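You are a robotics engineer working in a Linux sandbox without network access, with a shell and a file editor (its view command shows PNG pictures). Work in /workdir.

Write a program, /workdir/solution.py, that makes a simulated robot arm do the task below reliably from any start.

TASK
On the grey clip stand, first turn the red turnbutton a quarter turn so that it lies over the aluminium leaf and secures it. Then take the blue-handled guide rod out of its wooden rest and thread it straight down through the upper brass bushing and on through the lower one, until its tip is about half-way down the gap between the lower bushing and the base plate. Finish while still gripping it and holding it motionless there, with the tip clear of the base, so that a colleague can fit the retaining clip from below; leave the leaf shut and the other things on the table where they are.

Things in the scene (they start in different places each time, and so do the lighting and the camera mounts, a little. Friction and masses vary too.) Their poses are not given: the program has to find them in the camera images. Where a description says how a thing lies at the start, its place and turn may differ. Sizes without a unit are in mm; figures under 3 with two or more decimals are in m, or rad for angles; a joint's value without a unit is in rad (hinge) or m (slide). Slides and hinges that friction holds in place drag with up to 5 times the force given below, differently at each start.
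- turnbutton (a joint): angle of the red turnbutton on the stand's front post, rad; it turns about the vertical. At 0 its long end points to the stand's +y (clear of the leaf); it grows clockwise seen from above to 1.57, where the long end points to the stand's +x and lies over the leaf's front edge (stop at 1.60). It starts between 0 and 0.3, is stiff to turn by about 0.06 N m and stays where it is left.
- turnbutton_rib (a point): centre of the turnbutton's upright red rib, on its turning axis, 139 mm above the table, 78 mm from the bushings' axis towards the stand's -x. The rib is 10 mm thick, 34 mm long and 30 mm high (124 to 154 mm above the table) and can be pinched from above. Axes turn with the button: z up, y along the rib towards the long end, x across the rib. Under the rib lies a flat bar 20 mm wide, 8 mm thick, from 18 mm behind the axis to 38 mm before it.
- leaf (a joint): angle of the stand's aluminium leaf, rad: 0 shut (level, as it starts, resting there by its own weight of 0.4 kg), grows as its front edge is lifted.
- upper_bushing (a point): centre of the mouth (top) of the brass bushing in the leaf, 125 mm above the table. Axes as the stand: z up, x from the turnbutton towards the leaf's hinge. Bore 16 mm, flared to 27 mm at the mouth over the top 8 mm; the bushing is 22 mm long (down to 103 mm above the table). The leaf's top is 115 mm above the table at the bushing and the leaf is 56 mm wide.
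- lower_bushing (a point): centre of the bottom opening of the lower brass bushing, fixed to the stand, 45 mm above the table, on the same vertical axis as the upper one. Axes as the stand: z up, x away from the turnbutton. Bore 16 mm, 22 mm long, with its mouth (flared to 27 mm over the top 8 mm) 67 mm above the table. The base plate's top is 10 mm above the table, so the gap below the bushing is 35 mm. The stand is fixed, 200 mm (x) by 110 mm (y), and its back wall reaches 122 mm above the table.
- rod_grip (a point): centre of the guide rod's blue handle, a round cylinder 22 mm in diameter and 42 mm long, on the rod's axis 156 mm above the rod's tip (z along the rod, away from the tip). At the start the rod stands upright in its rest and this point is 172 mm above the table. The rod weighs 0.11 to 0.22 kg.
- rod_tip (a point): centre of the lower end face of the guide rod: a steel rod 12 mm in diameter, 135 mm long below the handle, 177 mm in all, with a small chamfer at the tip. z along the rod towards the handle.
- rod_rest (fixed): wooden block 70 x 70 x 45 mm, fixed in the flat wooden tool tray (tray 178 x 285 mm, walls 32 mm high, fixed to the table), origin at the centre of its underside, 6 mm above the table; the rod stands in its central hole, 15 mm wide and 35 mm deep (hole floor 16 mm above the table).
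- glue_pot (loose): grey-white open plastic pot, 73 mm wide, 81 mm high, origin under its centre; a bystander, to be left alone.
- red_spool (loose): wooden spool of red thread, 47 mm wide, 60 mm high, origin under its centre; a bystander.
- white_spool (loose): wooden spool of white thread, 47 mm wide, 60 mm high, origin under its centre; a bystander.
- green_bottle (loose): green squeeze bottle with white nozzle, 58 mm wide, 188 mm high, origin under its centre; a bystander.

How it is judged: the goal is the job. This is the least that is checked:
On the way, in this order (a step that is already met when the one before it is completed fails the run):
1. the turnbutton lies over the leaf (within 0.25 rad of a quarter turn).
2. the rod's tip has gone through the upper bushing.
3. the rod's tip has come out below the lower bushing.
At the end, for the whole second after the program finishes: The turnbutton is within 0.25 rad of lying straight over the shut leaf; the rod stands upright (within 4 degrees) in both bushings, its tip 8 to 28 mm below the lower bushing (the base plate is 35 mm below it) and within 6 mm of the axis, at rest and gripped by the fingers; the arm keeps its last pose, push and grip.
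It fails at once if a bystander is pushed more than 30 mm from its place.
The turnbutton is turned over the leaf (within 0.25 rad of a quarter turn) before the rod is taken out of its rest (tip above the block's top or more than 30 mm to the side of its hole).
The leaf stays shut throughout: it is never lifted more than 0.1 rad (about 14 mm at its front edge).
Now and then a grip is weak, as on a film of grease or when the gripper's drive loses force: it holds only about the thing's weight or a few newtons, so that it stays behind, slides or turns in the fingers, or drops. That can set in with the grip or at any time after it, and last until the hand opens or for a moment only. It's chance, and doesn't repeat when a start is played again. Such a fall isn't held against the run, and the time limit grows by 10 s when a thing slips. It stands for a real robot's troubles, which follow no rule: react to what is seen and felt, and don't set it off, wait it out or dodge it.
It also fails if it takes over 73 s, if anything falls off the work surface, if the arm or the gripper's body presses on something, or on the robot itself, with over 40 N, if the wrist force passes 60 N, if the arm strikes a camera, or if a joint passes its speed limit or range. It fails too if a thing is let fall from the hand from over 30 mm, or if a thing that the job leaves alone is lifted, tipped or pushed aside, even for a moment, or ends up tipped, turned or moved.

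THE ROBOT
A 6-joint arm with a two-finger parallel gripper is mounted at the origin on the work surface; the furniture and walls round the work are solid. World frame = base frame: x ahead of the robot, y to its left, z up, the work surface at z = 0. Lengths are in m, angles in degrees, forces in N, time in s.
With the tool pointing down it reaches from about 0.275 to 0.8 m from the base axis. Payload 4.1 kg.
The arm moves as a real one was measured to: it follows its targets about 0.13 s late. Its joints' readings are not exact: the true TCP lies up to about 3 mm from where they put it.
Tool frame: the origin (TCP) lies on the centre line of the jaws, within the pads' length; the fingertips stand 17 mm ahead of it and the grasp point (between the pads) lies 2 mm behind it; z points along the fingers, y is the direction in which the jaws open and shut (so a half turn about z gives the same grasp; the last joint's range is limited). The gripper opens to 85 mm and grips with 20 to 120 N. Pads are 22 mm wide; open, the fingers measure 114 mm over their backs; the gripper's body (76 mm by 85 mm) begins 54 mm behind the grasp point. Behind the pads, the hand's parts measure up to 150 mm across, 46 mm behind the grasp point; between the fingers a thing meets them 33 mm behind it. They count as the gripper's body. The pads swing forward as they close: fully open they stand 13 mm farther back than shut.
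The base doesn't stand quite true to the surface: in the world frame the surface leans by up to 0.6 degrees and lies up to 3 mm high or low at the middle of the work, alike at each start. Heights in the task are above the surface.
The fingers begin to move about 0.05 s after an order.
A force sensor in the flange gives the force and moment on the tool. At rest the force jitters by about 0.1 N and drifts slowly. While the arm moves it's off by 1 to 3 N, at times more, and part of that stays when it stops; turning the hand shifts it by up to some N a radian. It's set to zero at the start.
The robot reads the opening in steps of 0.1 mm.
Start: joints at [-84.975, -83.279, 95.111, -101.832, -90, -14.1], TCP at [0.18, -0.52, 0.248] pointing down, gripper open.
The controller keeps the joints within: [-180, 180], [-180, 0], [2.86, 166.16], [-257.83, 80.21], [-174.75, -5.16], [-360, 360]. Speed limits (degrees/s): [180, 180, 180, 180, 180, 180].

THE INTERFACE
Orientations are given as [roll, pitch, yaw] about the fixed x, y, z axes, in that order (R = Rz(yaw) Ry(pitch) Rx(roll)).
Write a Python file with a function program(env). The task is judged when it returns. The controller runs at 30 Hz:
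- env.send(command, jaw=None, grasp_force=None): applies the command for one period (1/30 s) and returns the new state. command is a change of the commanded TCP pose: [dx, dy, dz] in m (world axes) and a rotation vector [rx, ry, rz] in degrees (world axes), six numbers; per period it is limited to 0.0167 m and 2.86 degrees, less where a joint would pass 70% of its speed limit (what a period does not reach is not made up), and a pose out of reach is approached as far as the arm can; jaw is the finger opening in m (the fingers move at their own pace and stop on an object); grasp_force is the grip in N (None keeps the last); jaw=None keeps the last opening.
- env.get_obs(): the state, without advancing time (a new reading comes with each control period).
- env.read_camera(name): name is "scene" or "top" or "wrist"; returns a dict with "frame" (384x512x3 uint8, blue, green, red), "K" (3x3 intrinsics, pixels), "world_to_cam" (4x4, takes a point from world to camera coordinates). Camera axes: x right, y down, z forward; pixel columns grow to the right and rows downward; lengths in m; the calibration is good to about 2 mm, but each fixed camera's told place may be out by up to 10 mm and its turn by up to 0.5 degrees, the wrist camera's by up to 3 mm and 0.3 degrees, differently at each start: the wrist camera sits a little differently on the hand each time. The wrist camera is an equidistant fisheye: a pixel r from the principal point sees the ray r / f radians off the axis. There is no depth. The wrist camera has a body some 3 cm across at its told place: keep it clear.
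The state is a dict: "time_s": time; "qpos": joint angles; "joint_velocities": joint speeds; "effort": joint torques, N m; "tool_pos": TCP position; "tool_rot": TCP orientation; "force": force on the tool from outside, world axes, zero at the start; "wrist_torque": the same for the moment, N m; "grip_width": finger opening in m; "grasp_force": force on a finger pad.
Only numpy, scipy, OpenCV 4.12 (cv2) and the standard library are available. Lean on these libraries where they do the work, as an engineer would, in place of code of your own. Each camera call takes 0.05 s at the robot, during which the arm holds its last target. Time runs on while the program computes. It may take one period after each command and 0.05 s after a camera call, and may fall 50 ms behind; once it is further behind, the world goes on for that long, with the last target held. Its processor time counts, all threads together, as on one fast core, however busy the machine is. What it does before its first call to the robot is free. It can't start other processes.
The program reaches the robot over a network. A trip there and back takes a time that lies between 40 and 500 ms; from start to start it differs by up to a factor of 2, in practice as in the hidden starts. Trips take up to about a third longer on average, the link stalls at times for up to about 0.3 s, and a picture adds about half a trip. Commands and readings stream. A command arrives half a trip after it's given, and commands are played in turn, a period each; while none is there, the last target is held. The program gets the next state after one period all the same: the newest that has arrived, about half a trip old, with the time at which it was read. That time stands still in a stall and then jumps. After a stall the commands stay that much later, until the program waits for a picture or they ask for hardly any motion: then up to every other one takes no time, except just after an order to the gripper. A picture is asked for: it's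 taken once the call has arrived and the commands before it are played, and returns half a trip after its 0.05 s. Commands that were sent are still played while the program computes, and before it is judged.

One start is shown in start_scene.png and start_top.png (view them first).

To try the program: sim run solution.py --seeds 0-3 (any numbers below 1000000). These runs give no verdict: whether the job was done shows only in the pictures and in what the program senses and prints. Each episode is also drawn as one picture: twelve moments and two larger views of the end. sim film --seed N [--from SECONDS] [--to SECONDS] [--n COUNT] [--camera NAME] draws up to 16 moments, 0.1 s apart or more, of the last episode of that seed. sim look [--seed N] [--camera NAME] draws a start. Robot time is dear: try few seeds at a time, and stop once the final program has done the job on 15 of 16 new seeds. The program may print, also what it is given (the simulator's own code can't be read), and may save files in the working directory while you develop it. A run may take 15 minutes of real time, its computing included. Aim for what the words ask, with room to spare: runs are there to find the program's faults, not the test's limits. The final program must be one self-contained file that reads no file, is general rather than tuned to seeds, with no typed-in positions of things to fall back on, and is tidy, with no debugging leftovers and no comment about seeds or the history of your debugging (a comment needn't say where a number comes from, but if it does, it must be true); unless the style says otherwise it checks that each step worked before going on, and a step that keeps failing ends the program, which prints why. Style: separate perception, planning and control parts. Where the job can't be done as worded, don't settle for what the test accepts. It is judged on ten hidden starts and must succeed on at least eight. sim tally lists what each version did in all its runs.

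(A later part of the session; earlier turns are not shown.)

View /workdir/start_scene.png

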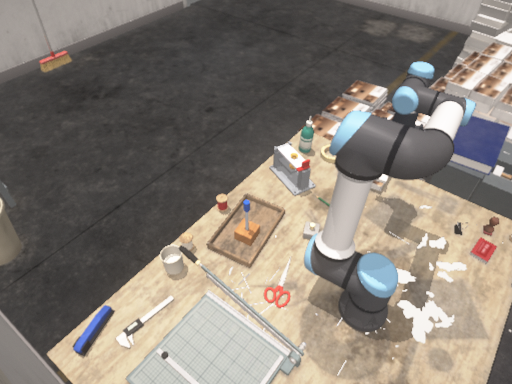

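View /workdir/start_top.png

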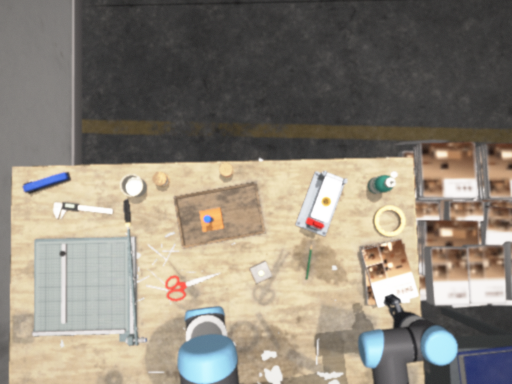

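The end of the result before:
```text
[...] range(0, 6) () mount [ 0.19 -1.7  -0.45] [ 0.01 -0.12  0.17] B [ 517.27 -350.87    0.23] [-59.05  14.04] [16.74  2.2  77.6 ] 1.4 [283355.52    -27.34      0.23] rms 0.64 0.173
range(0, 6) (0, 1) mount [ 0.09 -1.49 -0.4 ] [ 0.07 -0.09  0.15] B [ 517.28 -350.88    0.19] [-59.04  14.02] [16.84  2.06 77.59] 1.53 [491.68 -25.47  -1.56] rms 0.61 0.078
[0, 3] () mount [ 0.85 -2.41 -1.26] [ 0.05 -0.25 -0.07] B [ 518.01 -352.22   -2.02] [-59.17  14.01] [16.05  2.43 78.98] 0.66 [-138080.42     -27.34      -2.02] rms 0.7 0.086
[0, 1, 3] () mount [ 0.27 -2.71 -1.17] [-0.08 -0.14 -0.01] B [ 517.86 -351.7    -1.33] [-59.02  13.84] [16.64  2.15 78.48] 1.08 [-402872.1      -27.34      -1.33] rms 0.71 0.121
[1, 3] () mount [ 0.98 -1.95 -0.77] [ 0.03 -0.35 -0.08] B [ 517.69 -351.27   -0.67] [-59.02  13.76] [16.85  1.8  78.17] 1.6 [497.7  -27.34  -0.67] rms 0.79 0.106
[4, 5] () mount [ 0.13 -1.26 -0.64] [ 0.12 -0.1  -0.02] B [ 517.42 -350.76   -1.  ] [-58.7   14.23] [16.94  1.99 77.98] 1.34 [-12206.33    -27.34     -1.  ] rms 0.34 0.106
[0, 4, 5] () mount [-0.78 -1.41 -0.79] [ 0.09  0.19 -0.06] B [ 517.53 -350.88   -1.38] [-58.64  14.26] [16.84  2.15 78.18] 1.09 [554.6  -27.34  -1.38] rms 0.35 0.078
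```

```bash
cd /workdir; cat base.py > p2.py; cat >> p2.py <<'E'
def program(env):
    a=Arm(env); S=[]
    def pr(n): print(n,a.o['time_s'],((a.o['tool_pos']-a.p)*1e3).round(2),a.o['force'].round(1),a.o['wrist_torque'].round(2),a.o['grip_width'],a.o['grasp_force'])
    def snap(n):
        a.wait(.4); c=env.read_camera('wrist'); S.append((n,c,env.get_obs())); pr(n)
    B=np.array([.5174,-.3509]); psi=-58.8; r=B-.078*np.array([np.cos(np.radians(psi)),np.sin(np.radians(psi))]); h=np.array([.4917,-.0255])
    a.wait(.04,jaw=.045,grasp_force=50)
    a.move([.3,-.4,.28]);a.move([*r,.2],down(psi+76)); a.move([*r,.148],v=.1); a.wait(.3); pr('down')
    a.wait(.8,jaw=0); snap('grip')
    a.move(a.p,down(psi),w=50); snap('turned')
    a.wait(.6,jaw=.05); pr('open'); a.move([*r,.2]); snap('after')
    a.move([*r,.24]); a.move([*h,.23]); snap('pre')
    a.move([*h,.166],v=.1); snap('around')
    a.wait(.8,jaw=0,grasp_force=80); snap('gripped')
    a.move([*h,.22],v=.08); snap('lift')
    a.move([*h,.33]); snap('high')
    a.move([*B,.33]); snap('over')
    a.move([*B,.285]); snap('mouth')
    a.move([*B,.235],v=.03); snap('mid')
    if np.linalg.norm(a.o['force'])<10: a.move([*B,.178],v=.03)
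    snap('end')
    pickle.dump((None,S,a.log),open('d/p2.pkl','wb'))
E
sim run p2.py --seeds 0; python3 -c "
import pickle,cv2,numpy as np
t,S,l=pickle.load(open('d/p2.pkl','rb'))
im=[cv2.resize(s[1]['frame'][120:350,170:360],None,fx=2,fy=2) for s in S]
cv2.imwrite('m.png',np.vstack([np.hstack(im[i:i+4]) for i in range(0,12,4)]))"
```

View /workdir/m.png

```text
seed 0: ran (29.42 s)
  peaks (forces smoothed over 0.04 s; joint_speed as a share of its limit): {'wrist_N': 6.25, 'joint_speed': 0.27}
  printed:
    down 4.075 [-0.02  0.01  0.11] [-7.4 -3.6  0.3] [-0.12  0.25  0.08] 0.044992 0.0
    grip 5.2667 [-0.03  0.17  0.14] [-9.1 -0.9  4.4] [ 0.7   0.84 -0.18] 0.008879999999999999 53.38015973567963
    turned 8.225 [0.   0.23 0.15] [-3.6  3.6  4.5] [0.98 0.65 0.27] 0.008879999999999999 53.329102993011475
    open 8.975 [0. 0. 0.] [-1.4 -0.1  0. ] [0.   0.05 0.01] 0.050024 0.0
    after 9.8167 [ 0.03 -0.02 -0.03] [-1.4 -0.4 -0.8] [-0.02  0.05 -0.01] 0.050024 0.0
    pre 12.1083 [-0.   -0.02 -0.  ] [-0.9 -0.4 -0.5] [-0.01  0.03 -0.  ] 0.050024 0.0
    around 13.6833 [ 0.   -0.    0.02] [-1.8  0.8  0.2] [0.02 0.07 0.01] 0.050024 0.0
    gripped 15.05 [0.13 0.01 0.2 ] [-1.7  0.6  3. ] [0.15 0.03 0.02] 0.020276 77.95496403705329
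    lift 16.6667 [-0.08  0.03 -0.16] [-1.1  0.6 -2.9] [0.01 0.05 0.01] 0.020276 78.12940955394879
    high 17.8333 [-0.03  0.01 -0.22] [-2.2  1.2 -2.7] [0.03 0.07 0.02] 0.020276 78.12192542245612
    over 20.1167 [-0.03  0.05 -0.23] [-1.9  1.3 -1.6] [0.03 0.05 0.01] 0.020276 78.13701143022627
    mouth 21.0667 [-0.05  0.04 -0.16] [-1.8  0.4 -1.9] [ 0.    0.05 -0.  ] 0.020276 78.15584401600063
    mid 24.0583 [-0.05  0.06  0.22] [-1.4  0.2 -3. ] [-0.    0.04  0.  ] 0.020276 78.15621276386082
    end 27.9083 [-0.07  0.07 -0.17] [-2.   0.1 -1.8] [0.01 0.07 0.  ] 0.020276 78.15551448147744
seed 0 drawn, picture: /workdir/pics/film_3_0.png
1 run
```

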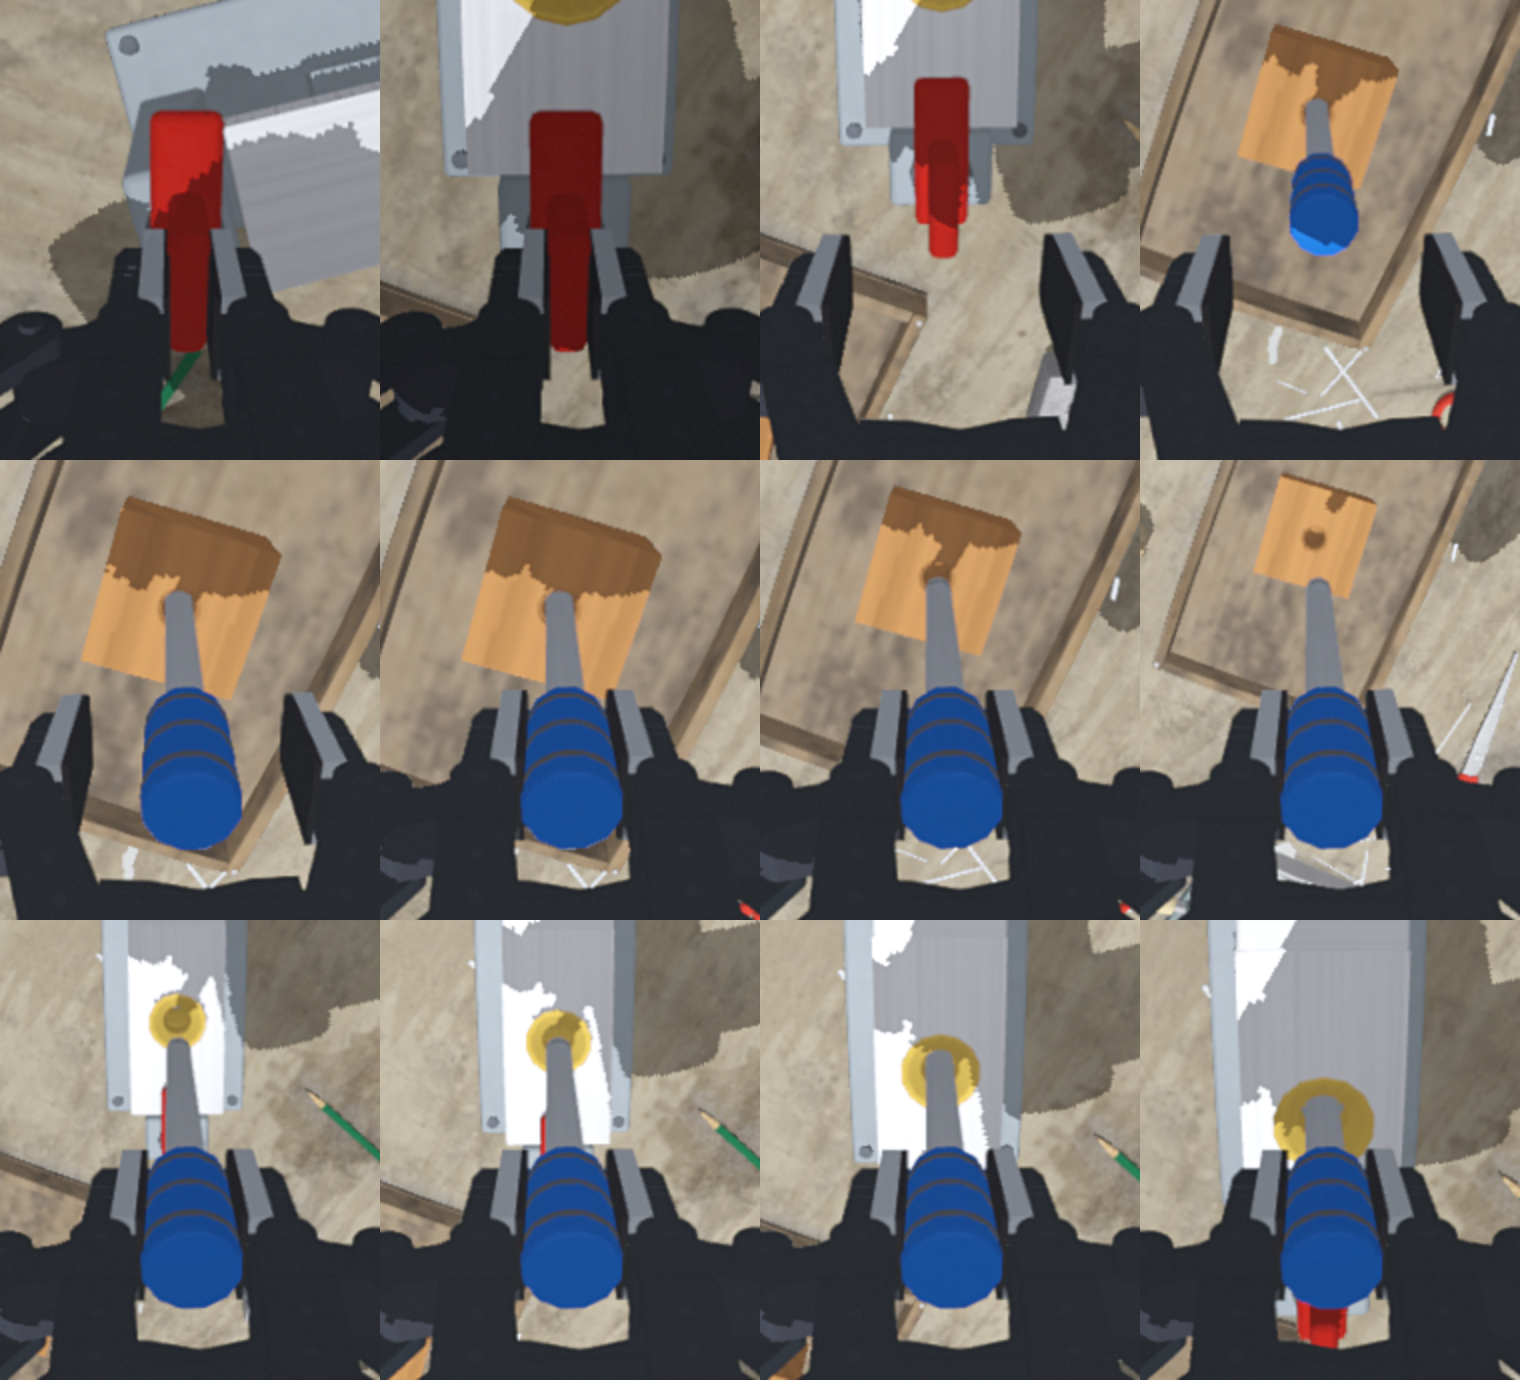

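```bash
cd /workdir; cat > solution.py <<'E'
"""Lock the clip stand's leaf with its turnbutton, then thread the guide rod and hold it.

Perception  finds the parts roughly in the top camera, then fits their known shapes to
            outlines in wrist pictures; the same fit calibrates the wrist camera's mount.
Planning    turns those estimates into hand poses.
Control     moves the arm smoothly, under a force guard, and works the gripper.
Task        runs the steps, checks each of them and retries those that fail.

Lengths are in metres and forces in newtons; angles are in degrees unless noted.
"""
import itertools
from dataclasses import dataclass

import cv2
import numpy as np
from scipy.ndimage import map_coordinates
from scipy.optimize import least_squares
from scipy.spatial.transform import Rotation

# ======================================================================================
# Geometry of the parts (heights are above the table)
# ======================================================================================

UP = np.array([0.0, 0.0, 1.0])

BUTTON_OFFSET = 0.078
BUTTON_EDGE = 0.002
BAR_BOX = ((-0.018, 0.038), (-0.010, 0.010), (0.116, 0.124))
RIB_BOX = ((-0.017, 0.017), (-0.005, 0.005), (0.124, 0.154))
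RIB_Z = 0.139
RIB_THICKNESS = 0.010

COLLAR_RADIUS = 0.0167
LEAF_TOP_Z = 0.115
UPPER_MOUTH_Z = 0.125
LOWER_MOUTH_Z = 0.067
LOWER_EXIT_Z = 0.045
BASE_TOP_Z = 0.010
FLARE_DEPTH = 0.008
FINAL_TIP_Z = (LOWER_EXIT_Z + BASE_TOP_Z) / 2

HANDLE_RADIUS = 0.011
HANDLE_LENGTH = 0.042
HANDLE_REST_Z = 0.172
HANDLE_TO_TIP = 0.156
SHAFT_RADIUS = 0.006

FINGERTIP_AHEAD = 0.017
PAD_HALF_WIDTH = 0.011


class StepFailed(Exception):
    """A step did not have the effect it should have had."""


def unit(vector):
    return vector / np.linalg.norm(vector)


def heading_of(vector):
    return np.degrees(np.arctan2(vector[1], vector[0]))


def toward(heading):
    return np.array([np.cos(np.radians(heading)), np.sin(np.radians(heading)), 0.0])


def across(axis):
    """Two unit vectors square to the axis and to each other, as rows."""
    return np.linalg.svd(axis[None])[2][1:]


@dataclass
class Pose:
    """A hand pose. Roll stays near 180 and yaw is not wrapped, so poses interpolate."""
    pos: np.ndarray
    rpy: np.ndarray

    @property
    def rot(self):
        return Rotation.from_euler("xyz", self.rpy, degrees=True)

    def shifted(self, offset):
        return Pose(self.pos + offset, self.rpy)


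@dataclass
class Stand:
    """Foot of the bushings' axis on the table, heading of +x, and the button's angle."""
    foot: np.ndarray
    heading: float
    button_angle: float

    @property
    def button_foot(self):
        return self.foot - BUTTON_OFFSET * toward(self.heading)

    @property
    def button_heading(self):
        return self.heading + 90 - self.button_angle


@dataclass
class Rod:
    """Centre of the handle and the direction from tip to handle."""
    centre: np.ndarray
    axis: np.ndarray

    @property
    def tip(self):
        return self.centre - HANDLE_TO_TIP * self.axis

    @property
    def standing(self):
        return self.axis[2] > np.cos(np.radians(15))

    def in_hand(self, hand):
        back = hand.rot.inv()
        return Rod(back.apply(self.centre - hand.pos), back.apply(self.axis))

    def in_world(self, hand):
        return Rod(hand.pos + hand.rot.apply(self.centre), hand.rot.apply(self.axis))


# ======================================================================================
# Perception
# ======================================================================================

# Colours: first hue, last hue, least saturation, least value (OpenCV's HSV scale).
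RED = (170, 7, 125, 35)
BRASS = (18, 35, 100, 50)
BLUE = (100, 122, 125, 40)
ORANGE = (8, 20, 115, 70)

# An outline is described by how far it reaches in each of these image directions.
FAN = np.array([toward(angle)[:2] for angle in range(0, 360, 15)])
PIXEL_NOISE = 0.6
MAX_MISFIT_PX = 2.5


@dataclass
class Blob:
    centre: np.ndarray
    area: float
    contour: np.ndarray

    @property
    def outline(self):
        return outline_of(self.contour)


def outline_of(pixels):
    return (pixels @ FAN.T).max(axis=0)


def cylinder_points(centre, axis, radius, length):
    sides = across(axis)
    ring = centre + radius * FAN @ sides
    return np.vstack([ring - axis * length / 2, ring + axis * length / 2])


def box_points(box):
    """Corners of a box with bevelled edges."""
    middle = np.mean(box, axis=1)
    return np.vstack([corner + BUTTON_EDGE * np.sign(middle - corner) * (1 - np.eye(3))
                      for corner in np.array(list(itertools.product(*box)))])


BUTTON_POINTS = np.vstack([box_points(BAR_BOX), box_points(RIB_BOX)])
COLLAR_POINTS = cylinder_points(UP * (LEAF_TOP_Z + UPPER_MOUTH_Z) / 2, UP,
                                COLLAR_RADIUS, UPPER_MOUTH_Z - LEAF_TOP_Z)


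class View:
    """One picture with its camera model."""

    def __init__(self, shot, fisheye):
        self.bgr = shot["frame"]
        self.hsv = cv2.cvtColor(self.bgr, cv2.COLOR_BGR2HSV)
        intrinsics = np.asarray(shot["K"])
        self.focal, self.principal = intrinsics[0, 0], intrinsics[:2, 2]
        to_world = np.linalg.inv(shot["world_to_cam"])
        self.axes, self.eye = to_world[:3, :3], to_world[:3, 3]
        self.fisheye = fisheye

    def project(self, points, mount):
        """Pixels of world points; mount is the camera's small shift and turn (rad)."""
        local = (np.atleast_2d(points) - self.eye) @ self.axes - mount[:3]
        local = local @ cv2.Rodrigues(mount[3:])[0]
        radial = np.maximum(np.hypot(local[:, 0], local[:, 1]), 1e-9)
        angle = np.arctan2(radial, local[:, 2])
        radius = self.focal * (angle if self.fisheye else np.tan(angle))
        return self.principal + local[:, :2] * (radius / radial)[:, None]

    def ray(self, pixel):
        flat = (pixel - self.principal) / self.focal
        if not self.fisheye:
            return self.axes @ unit(np.r_[flat, 1.0])
        angle = np.linalg.norm(flat)
        return self.axes @ np.r_[flat * np.sinc(angle / np.pi), np.cos(angle)]

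    def point_at_height(self, pixel, height):
        ray = self.ray(pixel)
        return self.eye + ray * (height - self.eye[2]) / ray[2]

    def scale_at(self, point):
        """Pixels per metre at a world point."""
        return self.focal / np.linalg.norm(point - self.eye)

    def mask(self, colour):
        first, last, saturation, value = colour
        hue_fits = (self.hsv[..., 0].astype(int) - first) % 180 <= (last - first) % 180
        vivid = (self.hsv[..., 1] >= saturation) & (self.hsv[..., 2] >= value)
        return (hue_fits & vivid).astype(np.uint8)

    def blobs(self, colour, bridge=3):
        """Patches of a colour; gaps narrower than bridge pixels do not split them."""
        mask = cv2.morphologyEx(self.mask(colour), cv2.MORPH_CLOSE,
                                np.ones((bridge, bridge), np.uint8))
        found = []
        for contour in cv2.findContours(mask, cv2.RETR_EXTERNAL, cv2.CHAIN_APPROX_NONE)[0]:
            moments = cv2.moments(contour)
            if moments["m00"] >= 4:
                centre = np.array([moments["m10"], moments["m01"]]) / moments["m00"]
                found.append(Blob(centre, moments["m00"], contour[:, 0]))
        return found

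    def blob_like(self, colour, pixels, reach, bridge=3):
        """The nearest blob of about the size of the predicted pixels, or None."""
        area = cv2.contourArea(cv2.convexHull(pixels.astype(np.float32)))

        def distance(blob):
            return np.linalg.norm(blob.centre - pixels.mean(axis=0))

        alike = [blob for blob in self.blobs(colour, bridge)
                 if 0.4 * area < blob.area < 1.8 * area and distance(blob) < reach]
        return min(alike, key=distance, default=None)

    def warmth(self, pixels):
        """From 0 on grey steel to 1 on wood or brass, in light and shadow alike."""
        blue, _, red = cv2.split(self.bgr.astype(np.float32))
        return np.clip(sample((red - blue) / (red + blue + 1), pixels) / 0.12, 0, 1)


def sample(image, pixels):
    return map_coordinates(image, [pixels[..., 1], pixels[..., 0]], output=float,
                           order=1, mode="nearest")


def sized_spots(view, colour, height, least_area, most_area):
    """World points and pixels of the blobs whose true area (m^2) fits at that height."""
    for blob in view.blobs(colour):
        point = view.point_at_height(blob.centre, height)
        if least_area < blob.area / view.scale_at(point) ** 2 < most_area:
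            yield point, blob.centre


def spot_stand(top):
    """Rough stand: a brass spot on a pale leaf, with a red one at the right distance."""
    pale = (top.hsv[..., 1] < 45).astype(np.uint8)
    options = []
    for (button, _), (bushing, pixel) in itertools.product(
            sized_spots(top, RED, RIB_Z, 3e-4, 25e-4),
            sized_spots(top, BRASS, UPPER_MOUTH_Z, 1e-4, 15e-4)):
        error = abs(np.linalg.norm((bushing - button)[:2]) - BUTTON_OFFSET)
        on_leaf = sample(pale, pixel + FAN * 0.023 * top.scale_at(bushing)).mean()
        if error < 0.015 and on_leaf > 0.4:
            options.append((on_leaf, Stand(bushing * [1, 1, 0], heading_of(bushing - button), 0)))
    if not options:
        raise StepFailed("the clip stand is not to be seen from above")
    return max(options, key=lambda option: option[0])[1]


def spot_rod(top):
    """Rough rod: the handle-sized blue spot with most of the wooden rest around it."""
    rest = top.mask(ORANGE)
    options = [(sample(rest, pixel + FAN * 0.022 * top.scale_at(point)).mean(), point)
               for point, pixel in sized_spots(top, BLUE, HANDLE_REST_Z, 0.4e-4, 12e-4)]
    share, point = max(options, key=lambda option: option[0], default=(0, None))
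    if share < 0.1:
        raise StepFailed("the rod in its rest is not to be seen from above")
    return Rod(point, UP)


def robust_fit(pixel_errors, start, spread):
    """Parameters that explain the pixels best, drawn toward start by their spread."""
    def residuals(scaled):
        errors = pixel_errors(start + scaled * spread) / PIXEL_NOISE
        return np.r_[errors / (1 + (errors / 2) ** 2) ** 0.25, scaled]

    best = start + spread * least_squares(residuals, np.zeros(len(start)), method="lm",
                                          ftol=1e-4, max_nfev=30 * len(start)).x
    return best, np.sqrt(np.mean(pixel_errors(best) ** 2))


class WristVision:
    """Model fits on wrist pictures. Pictures of the stand also calibrate the camera."""

    def __init__(self):
        self.mount = np.zeros(6)
        self.sightings = []

    def _stand_pixels(self, view, stand):
        turn = Rotation.from_rotvec(UP * stand.button_heading, degrees=True)
        return (turn.apply(BUTTON_POINTS) + stand.button_foot, COLLAR_POINTS + stand.foot)

    def measure_stand(self, view, guess):
        """Add a picture and refit the stand and the mount to all pictures so far."""
        blobs = [view.blob_like(colour, view.project(points, self.mount), reach=60)
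                 for colour, points in zip((RED, BRASS), self._stand_pixels(view, guess))]
        if any(blob is None for blob in blobs):
            raise StepFailed("the wrist camera misses the turnbutton or the bushing")
        sightings = self.sightings + [(view, [blob.outline for blob in blobs], guess.button_angle)]

        def pixel_errors(x):
            mount, foot, heading, mask_loss, angles = x[:6], x[6:9], x[9], x[10], x[11:]
            errors = []
            for (seen, outlines, _), angle in zip(sightings, angles):
                parts = self._stand_pixels(seen, Stand(foot, heading, angle))
                errors += [outline_of(seen.project(points, mount)) - mask_loss - outline
                           for points, outline in zip(parts, outlines)]
            return np.concatenate(errors)

        start = np.r_[np.zeros(6), guess.foot[:2], 0, guess.heading, 1.0,
                      [angle for _, _, angle in sightings]]
        spread = np.r_[[0.0012] * 3, [0.002] * 3, 0.02, 0.02, 0.003, 10, 0.3,
                       [30] * len(sightings)]
        x, misfit = robust_fit(pixel_errors, start, spread)
        if misfit > MAX_MISFIT_PX:
            raise StepFailed("the stand's outline does not match its shape")
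        self.mount = x[:6]
        self.sightings = [(seen, outlines, angle)
                          for (seen, outlines, _), angle in zip(sightings, x[11:])]
        return Stand(x[6:9], x[9], x[-1])

    def _handle_pixels(self, view, rod):
        points = cylinder_points(rod.centre, rod.axis, HANDLE_RADIUS, HANDLE_LENGTH)
        return view.project(points, self.mount)

    def _find_tip(self, view, rod):
        """Pixel of the tip's centre: a round grey end on a warm ground. None if unclear."""
        tip, behind = view.project([rod.tip, rod.tip + 0.03 * rod.axis], self.mount)
        if np.linalg.norm(tip - behind) < 3:
            return None
        arc = np.array([toward(heading_of(tip - behind) + angle)[:2]
                        for angle in range(-90, 91, 15)])
        radius = SHAFT_RADIUS * view.scale_at(rod.tip)
        places = tip + np.mgrid[-12:12.1:0.5, -12:12.1:0.5].reshape(2, -1).T
        rims = np.array([arc * (radius + 1), arc * (radius - 1.7)])
        outside, inside = view.warmth(places[None, :, None] + rims[:, None]).mean(axis=2)
        score = outside - inside
        if score.max() < 0.6:
            return None
        near_best = np.linalg.norm(places - places[score.argmax()], axis=1) < 2.5
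        return places[near_best & (score > score.max() - 0.05)].mean(axis=0)

    def _fit_rod(self, views, outlines, tips, guess, play):
        """Rod near the guess; play is the doubt across and along it, and in tilt (rad)."""
        sides = across(guess.axis)

        def rod_of(x):
            return Rod(guess.centre + x[:2] @ sides + x[2] * guess.axis,
                       unit(guess.axis + x[3:5] @ sides))

        def pixel_errors(x):
            rod, mask_loss = rod_of(x), x[5]
            errors = [outline_of(self._handle_pixels(view, rod)) - mask_loss - outline
                      for view, outline in zip(views, outlines)]
            errors += [2 * (view.project(rod.tip, self.mount)[0] - tip)
                       for view, tip in zip(views, tips) if tip is not None]
            return np.concatenate(errors)

        sideways, lengthways, tilt = play
        x, misfit = robust_fit(pixel_errors, np.r_[np.zeros(5), 0.5],
                               np.array([sideways, sideways, lengthways, tilt, tilt, 0.1]))
        return rod_of(x), misfit

    def _handle_outlines(self, views, guess):
        blobs = [view.blob_like(BLUE, self._handle_pixels(view, guess), reach=70, bridge=7)
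                 for view in views]
        if any(blob is None for blob in blobs):
            raise StepFailed("the rod's handle is not where it should be")
        return [blob.outline for blob in blobs]

    def measure_rod(self, views, guess, play):
        """Fit the handle's outline, then the tip as well wherever it shows."""
        outlines = self._handle_outlines(views, guess)
        rod, misfit = self._fit_rod(views, outlines, [], guess, play)
        if misfit > MAX_MISFIT_PX:
            raise StepFailed("the handle's outline does not match its shape")
        tips = [self._find_tip(view, rod) for view in views]
        refined, refined_misfit = self._fit_rod(views, outlines, tips, guess, play)
        return refined if refined_misfit < misfit + 0.5 else rod

    def triangulate_handle(self, first, second):
        """Centre of a handle-sized blue thing seen in both pictures, or None."""
        options = []
        for blob, other in itertools.product(first.blobs(BLUE, 5), second.blobs(BLUE, 5)):
            rays = np.c_[first.ray(blob.centre), -second.ray(other.centre)]
            depths = np.linalg.lstsq(rays, second.eye - first.eye, rcond=None)[0]
            miss = np.linalg.norm(rays @ depths - (second.eye - first.eye))
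            point = first.eye + depths[0] * rays[:, 0]
            area = blob.area / first.scale_at(point) ** 2
            if miss < 0.008 and -0.02 < point[2] < 0.26 and 2e-4 < area < 13e-4:
                options.append((miss, point))
        return min(options, key=lambda option: option[0], default=(0, None))[1]

    def _shaft_contrast(self, view, rod):
        """How much greyer the picture is along the rod's shaft than beside it."""
        line = rod.tip + np.linspace(0.005, 0.125, 25)[:, None] * rod.axis
        aside = 2 * SHAFT_RADIUS * unit(np.cross(rod.axis, rod.centre - view.eye))
        on, left, right = view.warmth(np.array(
            [view.project(line + side * aside, self.mount) for side in (0, -1, 1)]))
        return np.mean((left + right) / 2 - on)

    def measure_fallen_rod(self, views, centre):
        """Pose of a rod that lies any way round, given its handle's rough centre."""
        guesses = [Rod(centre, toward(heading)) for heading in (0, 60, 120)]
        outlines = self._handle_outlines(views, guesses[0])
        rod, _ = min((self._fit_rod(views, outlines, [], guess, (0.02, 0.02, 0.5))
                      for guess in guesses), key=lambda fit: fit[1])
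        rod = max((rod, Rod(rod.centre, -rod.axis)),
                  key=lambda way: sum(self._shaft_contrast(view, way) for view in views))
        return self.measure_rod(views, rod, (0.01, 0.01, 0.1))


# ======================================================================================
# Planning
# ======================================================================================

TRAVEL_Z = 0.240          # TCP height at which the empty hand clears everything
STAND_VIEW_Z = 0.200
SEARCH_Z = 0.330
CAMERA_LEAD = 0.060       # a thing this far along the tool's x lies about under the camera
CARRY_TIP_Z = 0.172       # the carried rod's tip passes above the turnbutton
HOVER_TIP_Z = UPPER_MOUTH_Z + 0.010
RIB_GRASP_Z = 0.148       # keeps the fingertips above the button's flat bar
HANDLE_GRASP_DEPTH = 0.006
SLANT = 45                # angle between the fingers and a rod that is picked up lying


def pointing_down(point, height, yaw):
    return Pose(np.r_[point[:2], height], np.array([180.0, 0.0, yaw]))


def viewpoint(point, height, yaw):
    return pointing_down(point - CAMERA_LEAD * toward(yaw), height, yaw)


def stand_viewpoints(stand):
    """Views from different heights and yaws, which tell mount errors from the stand's place."""
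    middle = (stand.foot + stand.button_foot) / 2
    return [viewpoint(middle, TRAVEL_Z + 0.02, stand.heading - 10),
            viewpoint(middle, STAND_VIEW_Z, stand.heading + 80)]


def stereo_viewpoints(point, height, yaw):
    return [viewpoint(point + side * toward(yaw + 90), height, yaw) for side in (-0.05, 0.05)]


def rib_grasp(stand, yaw):
    return pointing_down(stand.button_foot, stand.foot[2] + RIB_GRASP_Z, yaw)


def standing_grasp(rod, yaw):
    """Fingers along the rod, from above."""
    x, y, z = Rotation.from_euler("z", -yaw, degrees=True).apply(rod.axis)
    rpy = np.array([180 - np.degrees(np.arcsin(y)), np.degrees(np.arctan2(x, z)), yaw])
    return Pose(rod.centre - HANDLE_GRASP_DEPTH * rod.axis, rpy)


def fallen_grasp(rod):
    """Fingers slanted toward the tip, so that the rod can be set upright in one grip."""
    pitch = np.clip(np.degrees(np.arcsin(rod.axis[2])) + SLANT - 90, -50, 0)
    lean = np.radians(-pitch)
    pad_corner_drop = FINGERTIP_AHEAD * np.cos(lean) + PAD_HALF_WIDTH * np.sin(lean)
    raised = pad_corner_drop - HANDLE_RADIUS + 0.001
    return Pose(rod.centre + raised * UP + 0.004 * rod.axis,
                np.array([180.0, pitch, heading_of(-rod.axis)]))


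def slanted_yaw(stand):
    """Yaw at which a slanted hand leans back from the stand toward the robot's front."""
    bearing = heading_of(stand.foot)
    return bearing - np.copysign(125, bearing)


def rod_upright_at(held, foot, tip_height, yaw):
    """Hand pose that holds the rod upright with its tip at a height above a point."""
    x, y, z = held.axis
    rpy = np.array([np.degrees(np.arctan2(y, z)) % 360, -np.degrees(np.arcsin(x)), yaw])
    hand = Pose(foot + tip_height * UP, rpy)
    return hand.shifted(-hand.rot.apply(held.tip))


# ======================================================================================
# Control
# ======================================================================================

PERIOD = 1 / 30
TRAVEL_SPEED = 0.35
CARRY_SPEED = 0.25
APPROACH_SPEED = 0.06
THREAD_SPEED = 0.05
CREEP_SPEED = 0.018
TOUCH_SPEED = 0.006
TURN_SPEED = 75
ACCELERATION = 0.9
TURN_ACCELERATION = 250
CONTACT_FORCE = 10
SENSOR_LEVER = 0.25       # rough distance from the force sensor down to a contact
YIELD_DEADBAND = 2.0
YIELD_RATE = 0.00015      # m/s of sideways give per newton beyond the deadband


class Arm:
    """Cartesian motion, gripper and cameras."""

    def __init__(self, env):
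        self.env = env
        self.state = env.get_obs()
        roll, pitch, yaw = self.state["tool_rot"]
        self.target = Pose(np.array(self.state["tool_pos"]), np.array([roll % 360, pitch, yaw]))

    @property
    def pose(self):
        """The measured pose, its angles unwrapped to lie near the target's."""
        turn = (self.state["tool_rot"] - self.target.rpy + 180) % 360 - 180
        return Pose(np.array(self.state["tool_pos"]), self.target.rpy + turn)

    def _step(self, pose, **gripper):
        turn = (pose.rot * self.target.rot.inv()).as_rotvec(degrees=True)
        self.state = self.env.send(np.r_[pose.pos - self.target.pos, turn], **gripper)
        self.target = pose

    def wait(self, seconds, until=lambda: False):
        """Hold still; True as soon as the condition is met."""
        for _ in range(round(seconds / PERIOD)):
            self._step(self.target)
            if until():
                return True
        return False

    def _on_target(self, distance, angle):
        return (np.linalg.norm(self.pose.pos - self.target.pos) < distance
                and np.abs(self.pose.rpy - self.target.rpy).max() < angle)

    def settle(self):
        """Wait for the arm to arrive, making up any motion that the controller cut short."""
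        goal = self.target
        for _ in range(2):
            self.wait(1.2, until=lambda: self._on_target(0.0006, 0.15)
                      and np.abs(self.state["joint_velocities"]).max() < 0.8)
            if self._on_target(0.002, 0.5):
                return
            self.target = self.pose
            self.move(goal, APPROACH_SPEED, guard=CONTACT_FORCE)
        self.wait(0.6)
        self.target = self.pose
        raise StepFailed("the arm does not reach its target")

    def _progress(self, goal, speed):
        """Share of the way done after each period, with a trapezoidal speed profile."""
        distance = max(np.linalg.norm(goal.pos - self.target.pos), 1e-6)
        angle = max(np.linalg.norm(goal.rpy - self.target.rpy), 1e-6)
        rise = min(ACCELERATION / distance, TURN_ACCELERATION / angle)
        rate = min(speed / distance, TURN_SPEED / angle, np.sqrt(rise))
        cruise, ramp = np.ceil(np.array([1 / rate, rate / rise]) / PERIOD).astype(int)
        speeds = np.convolve(np.ones(cruise), np.ones(ramp))
        return np.cumsum(speeds) / speeds.sum()

    def move(self, goal, speed=TRAVEL_SPEED, guard=25, compliant=False):
        """Go straight to the goal. If pushed up by more than guard, back off and return False.

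        A compliant move gives way to sideways loads, which it takes from the wrist
        moment because that is far steadier than the force.
        """
        start, unloaded = self.target, self.state
        give = np.zeros(3)
        for share in self._progress(goal, speed):
            if compliant:
                moment = self.state["wrist_torque"] - unloaded["wrist_torque"]
                push = np.cross(UP, moment) / SENSOR_LEVER
                excess = np.linalg.norm(push) - YIELD_DEADBAND
                if excess > 0:
                    give += unit(push) * excess * YIELD_RATE * PERIOD
            self._step(Pose(start.pos + share * (goal.pos - start.pos) + give,
                            start.rpy + share * (goal.rpy - start.rpy)))
            if self.state["force"][2] - unloaded["force"][2] > guard:
                self._fall_back_to(self.pose.shifted(0.001 * UP))
                return False
        return True

    def _fall_back_to(self, pose):
        """Withdraw the target, which runs ahead of the arm, as fast as a period allows."""
        start = self.target
        steps = 1 + int(max(np.linalg.norm(pose.pos - start.pos) / 0.012,
                            np.linalg.norm(pose.rpy - start.rpy) / 2.5))
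        for share in np.arange(1, steps + 1) / steps:
            self._step(Pose(start.pos + share * (pose.pos - start.pos),
                            start.rpy + share * (pose.rpy - start.rpy)))

    def go(self, goal, speed=TRAVEL_SPEED, **options):
        """A move that must not be obstructed."""
        if not self.move(goal, speed, **options):
            raise StepFailed("the hand met an obstacle")

    def rise_to(self, height, speed=TRAVEL_SPEED):
        if self.target.pos[2] < height - 0.001:
            self.go(self.target.shifted((height - self.target.pos[2]) * UP), speed)

    def open(self, width, wait=True):
        self._step(self.target, jaw=width)
        if wait and not self.wait(2.0, until=lambda: self.state["grip_width"] > width - 0.003):
            raise StepFailed("the gripper does not open")

    def close(self, force):
        self._step(self.target, jaw=0.0, grasp_force=force)
        self.wait(1.5, until=lambda: self.state["grasp_force"] > 0.8 * force)
        self.wait(0.1)

    def encloses(self, width):
        """Whether something of about this width is between the pads."""
        return abs(self.state["grip_width"] - width) < 0.004

    def squeezes(self, force):
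        return self.state["grasp_force"] > force / 2

    def look(self, camera="wrist"):
        self.settle()
        view = View(self.env.read_camera(camera), fisheye=camera == "wrist")
        self.state = self.env.get_obs()
        return view


# ======================================================================================
# Task
# ======================================================================================

ATTEMPTS = 4
RIB_OPENING = 0.040
RIB_FORCE = 50
ROD_OPENING = 0.050
NARROW_OPENING = 0.038
ROD_FORCE = 80
BUTTON_TOLERANCE = 5
AIM_TOLERANCE = 0.0012
DEPTH_TOLERANCE = 0.002
SLIP_TOLERANCE = 0.003
SHORT_GRIP = 0.008        # a handle centre this far ahead of the TCP calls for a new grip
LOOSE_PLAY = (0.015, 0.005, 0.03)
HELD_PLAY = (0.0015, 0.010, 0.06)


class Job:
    """The steps of the task, with what is known of the stand and the rod."""

    def __init__(self, env):
        self.arm = Arm(env)
        self.vision = WristVision()
        self.stand = None
        self.rod = None        # where the rod was last seen, in the world
        self.held = None       # the rod in the hand's frame, while it is gripped
        self.lost = False      # the rod has left the hand and must be searched for

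    def say(self, text):
        print(f"[{self.arm.state['time_s']:5.1f} s] {text}")

    def run(self):
        for name, step in (("finding the parts", self.find_parts),
                           ("locking the leaf", self.lock_leaf),
                           ("threading the rod", self.place_rod)):
            for _ in range(ATTEMPTS):
                try:
                    step()
                    break
                except StepFailed as failure:
                    self.say(f"{name}: {failure}")
            else:
                self.say(f"Giving up: {name} failed {ATTEMPTS} times.")
                return
        self.say("Done: holding the rod for the clip.")

    def find_parts(self):
        if self.stand is None:
            top = self.arm.look("top")
            self.stand, self.rod = spot_stand(top), spot_rod(top)
        for pose in stand_viewpoints(self.stand):
            self.arm.go(pose)
            self.stand = self.vision.measure_stand(self.arm.look(), self.stand)

    # ---- turnbutton ------------------------------------------------------------------

    def lock_leaf(self):
        self.arm.open(RIB_OPENING, wait=False)
        self.inspect_button(self.stand.button_heading)
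        try:
            self.turn_button()
        finally:
            self.arm.open(RIB_OPENING)
            self.arm.rise_to(STAND_VIEW_Z)
        self.inspect_button(self.stand.heading)
        if abs(self.stand.button_angle - 90) > BUTTON_TOLERANCE:
            raise StepFailed(f"the turnbutton stopped at {self.stand.button_angle:.0f} degrees")
        self.say(f"The turnbutton lies over the leaf, at {self.stand.button_angle:.0f} degrees.")

    def inspect_button(self, yaw):
        self.arm.go(pointing_down(self.stand.button_foot, STAND_VIEW_Z, yaw))
        self.stand = self.vision.measure_stand(self.arm.look(), self.stand)

    def turn_button(self):
        arm, stand = self.arm, self.stand
        arm.go(rib_grasp(stand, stand.button_heading), APPROACH_SPEED, guard=CONTACT_FORCE)
        arm.settle()
        arm.close(RIB_FORCE)
        if not (arm.encloses(RIB_THICKNESS) and arm.squeezes(RIB_FORCE)):
            raise StepFailed("the fingers have no firm hold on the rib")
        arm.go(rib_grasp(stand, stand.heading), compliant=True)
        stand.button_angle = 90
        arm.settle()

    # ---- rod -------------------------------------------------------------------------

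    def place_rod(self):
        if self.held is None:
            self.locate_rod()
            self.grip_rod()
        if not self.rod_in_bushing():
            self.carry_rod()
            self.aim_rod()
        self.thread_rod()
        self.confirm_hold()

    def tip_height(self):
        return self.held.in_world(self.arm.target).tip[2] - self.stand.foot[2]

    def rod_in_bushing(self):
        offset = self.held.in_world(self.arm.target).tip - self.stand.foot
        return np.linalg.norm(offset[:2]) < 0.015 and offset[2] < UPPER_MOUTH_Z - FLARE_DEPTH

    def locate_rod(self):
        """Measure the free rod from two places, ending above it."""
        arm, yaw = self.arm, self.stand.heading
        arm.open(ROD_OPENING, wait=self.lost)
        arm.rise_to(TRAVEL_Z)
        if self.lost:
            centre = self.search_for_handle()
            if centre[2] < HANDLE_REST_Z - 0.025:
                views = self.views_from(stereo_viewpoints(centre, TRAVEL_Z, yaw))
                self.rod = self.vision.measure_fallen_rod(views, centre)
                return
            self.rod = Rod(centre, UP)
        self.lost = True
        height = max(TRAVEL_Z, self.rod.centre[2] + 0.06)
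        views = self.views_from([viewpoint(self.rod.centre, height, yaw)])
        self.rod = self.vision.measure_rod(views, self.rod, LOOSE_PLAY)
        views += self.views_from([pointing_down(self.rod.centre, height - 0.015, yaw)])
        self.rod = self.vision.measure_rod(views, self.rod, LOOSE_PLAY)
        self.lost = False

    def views_from(self, poses):
        views = []
        for pose in poses:
            self.arm.go(pose)
            views.append(self.arm.look())
        return views

    def search_for_handle(self):
        """Look along the way between the stand and where the rod was last seen."""
        for share in (0.5, 0.0, 1.0):
            place = self.rod.centre + share * (self.stand.foot - self.rod.centre)
            views = self.views_from(stereo_viewpoints(place, SEARCH_Z, self.stand.heading))
            centre = self.vision.triangulate_handle(*views)
            if centre is not None:
                return centre
        raise StepFailed("the rod is nowhere to be seen")

    def grip_rod(self):
        """Grip the handle and prove the grip with a short lift."""
        arm = self.arm
        if self.rod.standing:
            grasp = standing_grasp(self.rod, self.stand.heading)
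            arm.go(grasp.shifted(0.05 * self.rod.axis))
            arm.go(grasp, APPROACH_SPEED, guard=CONTACT_FORCE)
        else:
            grasp = fallen_grasp(self.rod)
            arm.open(NARROW_OPENING, wait=False)
            arm.go(grasp.shifted((TRAVEL_Z - grasp.pos[2]) * UP))
            arm.go(grasp.shifted(0.045 * UP), APPROACH_SPEED, guard=CONTACT_FORCE)
            arm.move(grasp, CREEP_SPEED, guard=CONTACT_FORCE / 2)
        arm.settle()
        arm.close(ROD_FORCE)
        if not (arm.encloses(2 * HANDLE_RADIUS) and arm.squeezes(ROD_FORCE)):
            self.release_rod()
            raise StepFailed("the fingers have no firm hold on the handle")
        self.held = self.rod.in_hand(arm.pose)
        self.check_rod()
        resting_height = self.tip_height()
        arm.go(arm.target.shifted(0.015 * UP), APPROACH_SPEED, compliant=True)
        if self.check_rod() > SLIP_TOLERANCE:
            self.set_rod_down(resting_height)
            raise StepFailed("the rod slid in the fingers as it was lifted")

    def check_rod(self):
        """Measure the rod in the hand again; returns how far it has slid since last time."""
        view = self.arm.look()
        hand = self.arm.pose
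        if self.arm.state["grip_width"] < SHAFT_RADIUS:
            self.held, self.lost = None, True
            raise StepFailed("the rod slipped out of the fingers")
        self.rod = self.vision.measure_rod([view], self.held.in_world(hand), HELD_PLAY)
        before, self.held = self.held, self.rod.in_hand(hand)
        return abs((self.held.centre - before.centre) @ before.axis)

    def release_rod(self):
        self.held, self.lost = None, not self.rod.standing
        self.arm.open(NARROW_OPENING)

    def set_rod_down(self, tip_height):
        """Lower the rod on to what supports it at that height, and let go."""
        if self.tip_height() > tip_height + 0.004:
            self.slide_tip_to(tip_height + 0.004, THREAD_SPEED)
        drop = max(self.tip_height() - tip_height, 0)
        self.arm.move(self.arm.target.shifted(-drop * UP), TOUCH_SPEED, guard=CONTACT_FORCE / 2)
        self.arm.settle()
        self.rod = self.held.in_world(self.arm.pose)
        self.release_rod()

    def carry_rod(self):
        arm = self.arm
        if self.rod.standing:
            yaw = arm.target.rpy[2]
            arm.rise_to(arm.target.pos[2] + CARRY_TIP_Z - self.tip_height(), CARRY_SPEED)
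        else:
            yaw = slanted_yaw(self.stand)
            arm.rise_to(TRAVEL_Z + HANDLE_TO_TIP - 0.03, CARRY_SPEED)
        arm.go(rod_upright_at(self.held, self.stand.foot, CARRY_TIP_Z, yaw), CARRY_SPEED)
        self.check_rod()

    def aim_rod(self):
        """Bring the tip over the mouth, correcting until the camera sees it there."""
        for _ in range(ATTEMPTS):
            hover = rod_upright_at(self.held, self.stand.foot, HOVER_TIP_Z, self.arm.target.rpy[2])
            self.arm.go(hover, CARRY_SPEED, guard=CONTACT_FORCE)
            self.check_rod()
            if np.linalg.norm((self.rod.tip - self.stand.foot)[:2]) < AIM_TOLERANCE:
                return
        raise StepFailed("the tip does not stay over the bushing")

    def slide_tip_to(self, height, speed):
        goal = self.arm.target.shifted((height - self.tip_height()) * UP)
        if not self.arm.move(goal, speed, guard=CONTACT_FORCE, compliant=True):
            self.arm.go(self.arm.target.shifted(0.008 * UP), CREEP_SPEED)
            self.check_rod()
            self.arm.go(rod_upright_at(self.held, self.stand.foot, self.tip_height(),
                                       self.arm.target.rpy[2]), TOUCH_SPEED, compliant=True)
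            raise StepFailed("the rod jammed on its way down")

    def thread_rod(self):
        """Down through both bushings, slowly wherever the tip may touch a flare."""
        for height, speed in ((UPPER_MOUTH_Z - FLARE_DEPTH - 0.004, CREEP_SPEED),
                              (LOWER_MOUTH_Z + 0.003, THREAD_SPEED),
                              (LOWER_MOUTH_Z - FLARE_DEPTH - 0.004, CREEP_SPEED),
                              (LOWER_EXIT_Z, THREAD_SPEED)):
            if self.tip_height() > height:
                self.slide_tip_to(height, speed)
        self.check_rod()

    def confirm_hold(self):
        """Set the final depth and see that the rod stays there in a sound grip."""
        for _ in range(2):
            self.slide_tip_to(FINAL_TIP_Z, CREEP_SPEED)
            self.check_rod()
            self.arm.wait(0.3)
            creep = self.check_rod()
            if not self.arm.squeezes(ROD_FORCE) or self.held.centre[2] > SHORT_GRIP:
                break
            if abs(self.tip_height() - FINAL_TIP_Z) < DEPTH_TOLERANCE and creep < 0.0005:
                depth = 1000 * (LOWER_EXIT_Z - self.tip_height())
                self.say(f"The tip is {depth:.1f} mm below the lower bushing.")
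                return
        self.set_rod_down(BASE_TOP_Z)
        raise StepFailed("the grip is not sound; the rod stands on the base for a new one")


def program(env):
    cv2.setNumThreads(1)
    Job(env).run()
E
cat > dbg.py <<'E'

# ---------------- development wrapper
import pickle as _pk, time as _t
np.set_printoptions(precision=2,suppress=True,linewidth=170)
_LOG=[];_PICS=[]
class _Env:
    def __init__(s,e): s.e=e
    def get_obs(s): return s.e.get_obs()
    def send(s,c,**k):
        k=_inject(s,k); o=s.e.send(c,**k); _LOG.append(o); return o
    def read_camera(s,n):
        c=s.e.read_camera(n); _PICS.append((n,c,s.e.get_obs())); return c
def _inject(s,k): return k
def _after(j): pass
_rf=robust_fit; _M=[0]
def robust_fit(*a):
    x,m=_rf(*a); _M[0]=(round(float(m),2),round(float(x[5] if len(x)==6 else x[10]),2)); return x,m
def _wrap(cls,name,fmt):
    f=getattr(cls,name)
    def g(s,*a,**k):
        t=_t.process_time(); r=f(s,*a,**k); print(f'  {_LOG[-1]["time_s"]:.1f}',fmt(s,r),_M[0],f'{_t.process_time()-t:.2f}'); return r
    setattr(cls,name,g)
_TIP=[0];_ft=WristVision._find_tip
def _f(s,v,r):
    p=_ft(s,v,r); _TIP[0]=None if p is None else p-v.project(r.tip,s.mount)[0]; return p
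WristVision._find_tip=_f
_wrap(WristVision,'measure_stand',lambda s,r:f'stand {r.foot*1e3} {r.heading:.1f} {r.button_angle:.1f} m{s.mount*1e3}')
_wrap(Job,'locate_rod',lambda s,r:f'rod {s.rod.centre*1e3} ax{s.rod.axis*57.3} {_TIP[0]}')
_wrap(Job,'check_rod',lambda s,r:f'held {s.held.centre*1e3} tip{s.held.tip*1e3} z{s.tip_height()*1e3:.0f} {_TIP[0]} F{s.arm.state["force"].round(1)} T{s.arm.state["wrist_torque"][:2]} g{s.arm.state["grasp_force"]:.0f}')
def program(env):
    cv2.setNumThreads(1); global _J
    _J=j=Job(_Env(env))
    try: j.run(); _after(j)
    finally:
        n=f'd/r{int(_PICS[0][1]["K"][0][2]*1e4)%100000}.pkl'; print(n); _pk.dump((_PICS,_LOG),open(n,'wb'))
E
cat solution.py dbg.py > dev.py; sim run dev.py --seeds 0-2
```

```text
seed 0: ran (26.88 s, 0.05 s of it while the program computed)
  peaks (forces smoothed over 0.04 s; joint_speed as a share of its limit): {'wrist_N': 7.3, 'joint_speed': 0.45}
  printed:
      2.0 stand [ 517.14 -348.96   -1.82] -58.5 14.2 m[-0.01  0.07 -0.28  0.18 -0.11 -0.05] (0.32, 0.95) 0.01
      4.0 stand [ 517.52 -350.92   -1.64] -58.7 14.0 m[-0.03 -1.43 -0.7   1.58 -0.21 -0.11] (0.36, 1.08) 0.02
      5.0 stand [ 517.48 -351.01   -1.16] -58.9 14.7 m[ 0.11 -1.41 -0.62  1.78 -1.23  0.91] (0.65, 1.2) 0.02
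      9.6 stand [ 517.45 -350.9    -1.26] -58.9 89.8 m[-0.15 -1.64 -0.7   0.79 -0.62  1.42] (0.62, 1.17) 0.03
    [  9.8 s] The turnbutton lies over the leaf, at 90 degrees.
      12.8 rod [491.61 -25.14 168.93] ax[ 0.85 -1.68 57.27] [ 0.25 -0.4 ] (0.5, 0.7) 0.14
      14.8 held [-0.64  0.44 -5.23] tip[ -2.79   0.42 150.75] z14 [0.8 0.4] F[-1.8  0.6  2.6] T[0.04 0.14] g78 (0.44, 0.5) 0.02
      15.5 held [-2.08  0.47 -3.13] tip[  1.4    0.08 152.83] z26 [ 0.05 -4.82] F[-1.6 -0.  -2.9] T[-0.07  0.02] g78 (0.41, 0.5) 0.03
      18.5 held [-2.76  0.47 -2.26] tip[  3.2   -0.23 153.62] z171 [-0.18 -4.89] F[-1.2  0.5 -2. ] T[-0.01  0.01] g78 (0.43, 0.49) 0.03
      19.4 held [-2.72  0.51 -2.3 ] tip[  3.43  -0.1  153.57] z135 [-0.44 -3.86] F[-1.5 -0.1 -2.1] T[-0.06  0.02] g78 (0.46, 0.48) 0.03
      23.2 held [-1.7   0.41 -3.75] tip[ -1.33  -0.37 152.25] z47 None F[-2.7  2.  -1.4] T[0.41 0.29] g78 (0.44, 0.48) 0.03
      24.8 held [-1.23  0.42 -4.49] tip[ -2.72  -0.04 151.5 ] z28 None F[-3.1  2.7 -0.9] T[0.55 0.37] g78 (0.39, 0.48) 0.03
      25.4 held [-1.01  0.41 -4.75] tip[ -3.22  -0.04 151.23] z29 None F[-2.9  2.1 -1. ] T[0.56 0.39] g78 (0.39, 0.48) 0.02
    [ 25.5 s] The tip is 16.4 mm below the lower bushing.
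    [ 25.5 s] Done: holding the rod for the clip.
    d/r37674.pkl
seed 1: ran (25.94 s)
  peaks (forces smoothed over 0.04 s; joint_speed as a share of its limit): {'wrist_N': 5.29, 'joint_speed': 0.43}
  printed:
      1.9 stand [ 521.86 -277.3    -2.42] 0.1 5.5 m[-0.02  0.15 -0.36 -0.19 -0.34 -0.19] (0.38, 0.99) 0.02
      3.9 stand [ 522.44 -280.49   -1.62] -0.1 4.7 m[ 2.36 -1.09 -0.6   1.11  0.68 -0.04] (0.48, 1.24) 0.02
      5.0 stand [ 522.46 -280.53   -1.16] -0.3 5.0 m[ 2.5  -1.08 -0.52  1.29 -0.42  0.82] (0.71, 1.43) 0.02
      9.7 stand [ 522.41 -280.42   -1.32] -0.2 90.2 m[ 2.44 -1.34 -0.63  0.35 -0.5   1.16] (0.71, 1.36) 0.03
    [  9.8 s] The turnbutton lies over the leaf, at 90 degrees.
      12.7 rod [482.54 -43.99 166.63] ax[ 2.17  0.17 57.26] [-0.05 -4.7 ] (0.68, 0.79) 0.13
      14.7 held [-0.24  0.05 -6.87] tip[ -2.31   0.29 149.11] z13 [-1.08 -1.67] F[1.6 5.  3.1] T[0.03 0.05] g78 (0.34, 0.5) 0.02
      15.4 held [-1.24  0.08 -5.3 ] tip[  2.33   0.2  150.66] z26 [-1.  -5.9] F[ 1.7  4.4 -2.3] T[ 0.04 -0.08] g78 (0.41, 0.51) 0.03
      18.0 held [-2.32 -0.04 -3.74] tip[  4.67  -0.03 152.1 ] z171 [-0.82 -5.23] F[ 1.2  4.6 -1.9] T[ 0.02 -0.05] g78 (0.4, 0.5) 0.03
      18.8 held [-2.31  0.08 -3.81] tip[  4.39   0.09 152.04] z135 [-0.75 -6.86] F[ 2.1  4.  -1.7] T[ 0.01 -0.11] g78 (0.54, 0.49) 0.03
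      22.5 held [-0.37  0.08 -6.64] tip[ -2.45   0.98 149.35] z48 None F[-0.6  4.7 -1. ] T[0.05 0.52] g78 (0.32, 0.47) 0.03
      24.0 held [ 0.49  0.   -7.87] tip[ -4.55   0.41 148.05] z29 None F[-1.2  4.7 -1.5] T[0.05 0.79] g78 (0.29, 0.49) 0.02
      24.5 held [ 0.77  0.01 -8.18] tip[ -5.17   0.42 147.71] z29 None F[-1.3  4.8 -1.3] T[0.06 0.79] g78 (0.29, 0.49) 0.02
    [ 24.6 s] The tip is 15.7 mm below the lower bushing.
    [ 24.6 s] Done: holding the rod for the clip.
    d/r37674.pkl
seed 2: ran (31.95 s)
  peaks (forces smoothed over 0.04 s; joint_speed as a share of its limit): {'wrist_N': 5.86, 'joint_speed': 0.45}
  printed:
      2.0 stand [ 513.35 -361.56   -1.87] -54.1 6.9 m[-0.02  0.07 -0.29 -0.14 -0.35 -0.02] (0.31, 0.96) 0.02
      4.0 stand [ 514.17 -363.92   -1.8 ] -54.3 6.9 m[-0.06 -1.7  -0.82  2.04 -0.95 -0.12] (0.45, 1.04) 0.02
      5.0 stand [ 514.09 -363.91   -1.7 ] -54.5 7.0 m[ 0.04 -1.73 -0.81  1.66 -1.81  0.48] (0.79, 1.19) 0.03
      9.7 stand [ 514.2  -363.85   -1.9 ] -54.4 90.4 m[ 0.19 -2.03 -0.93  0.73 -2.52  0.34] (0.77, 1.12) 0.03
    [  9.9 s] The turnbutton lies over the leaf, at 90 degrees.
      12.8 rod [493.41 -56.39 167.56] ax[ 1.25 -1.48 57.27] [-0.25  0.15] (0.56, 0.71) 0.14
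      14.8 held [-0.71 -0.21 -5.69] tip[ -2.82  -0.15 150.29] z13 [ 1.3 -0.1] F[ 0.3  0.  -0.2] T[-0.   -0.13] g24 (0.47, 0.5) 0.02
      15.6 held [ 0.01 -0.04  8.98] tip[ -1.74   0.25 164.97] z14 [-0.14 -2.57] F[ 0.2  0.5 -0.3] T[-0.02 -0.08] g4 (0.48, 0.5) 0.03
    [ 16.0 s] threading the rod: the rod slid in the fingers as it was lifted
      18.4 rod [492.83 -56.96 167.55] ax[ 1.24 -1.55 57.27] [-2.33 -2.46] (0.71, 0.71) 0.10
      20.5 held [-0.56 -0.09 -5.6 ] tip[ -3.38   0.11 150.37] z13 [-1.3  2.4] F[0.2 0.2 2.1] T[ 0.12 -0.08] g78 (0.46, 0.5) 0.02
      21.2 held [-1.89 -0.11 -3.84] tip[  1.27  -0.18 152.13] z26 [-1.69 -1.44] F[-0.4 -0.1 -2.2] T[-0.04 -0.06] g78 (0.47, 0.51) 0.03
      24.1 held [-2.76 -0.09 -2.52] tip[  3.6   -0.2  153.35] z171 [-1.69 -3.62] F[ 0.2  0.7 -0.9] T[-0.04 -0.03] g78 (0.5, 0.5) 0.03
      24.9 held [-2.79 -0.06 -2.55] tip[  3.6   -0.2  153.32] z135 [-1.29 -2.06] F[ 0.5 -0.4 -0.2] T[-0.07 -0.04] g78 (0.45, 0.48) 0.02
      28.6 held [-2.35  0.07 -3.06] tip[  0.78   1.01 152.9 ] z46 None F[-0.7  1.3 -0.4] T[0.5  0.38] g78 (0.41, 0.48) 0.03
      30.0 held [-2.1  -0.01 -3.54] tip[ -0.05   0.9  152.44] z28 None F[-1.5  2.2 -0.3] T[0.7  0.51] g78 (0.48, 0.49) 0.03
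      30.5 held [-1.93 -0.01 -3.69] tip[ -0.49   0.9  152.3 ] z28 None F[-1.6  2.2 -0.4] T[0.69 0.51] g78 (0.48, 0.49) 0.02
    [ 30.6 s] The tip is 16.8 mm below the lower bushing.
    [ 30.6 s] Done: holding the rod for the clip.
    d/r37674.pkl
seed 0 drawn, picture: /workdir/pics/film_6_0.png
seed 1 drawn, picture: /workdir/pics/film_6_1.png
seed 2 drawn, picture: /workdir/pics/film_6_2.png
3 run
```

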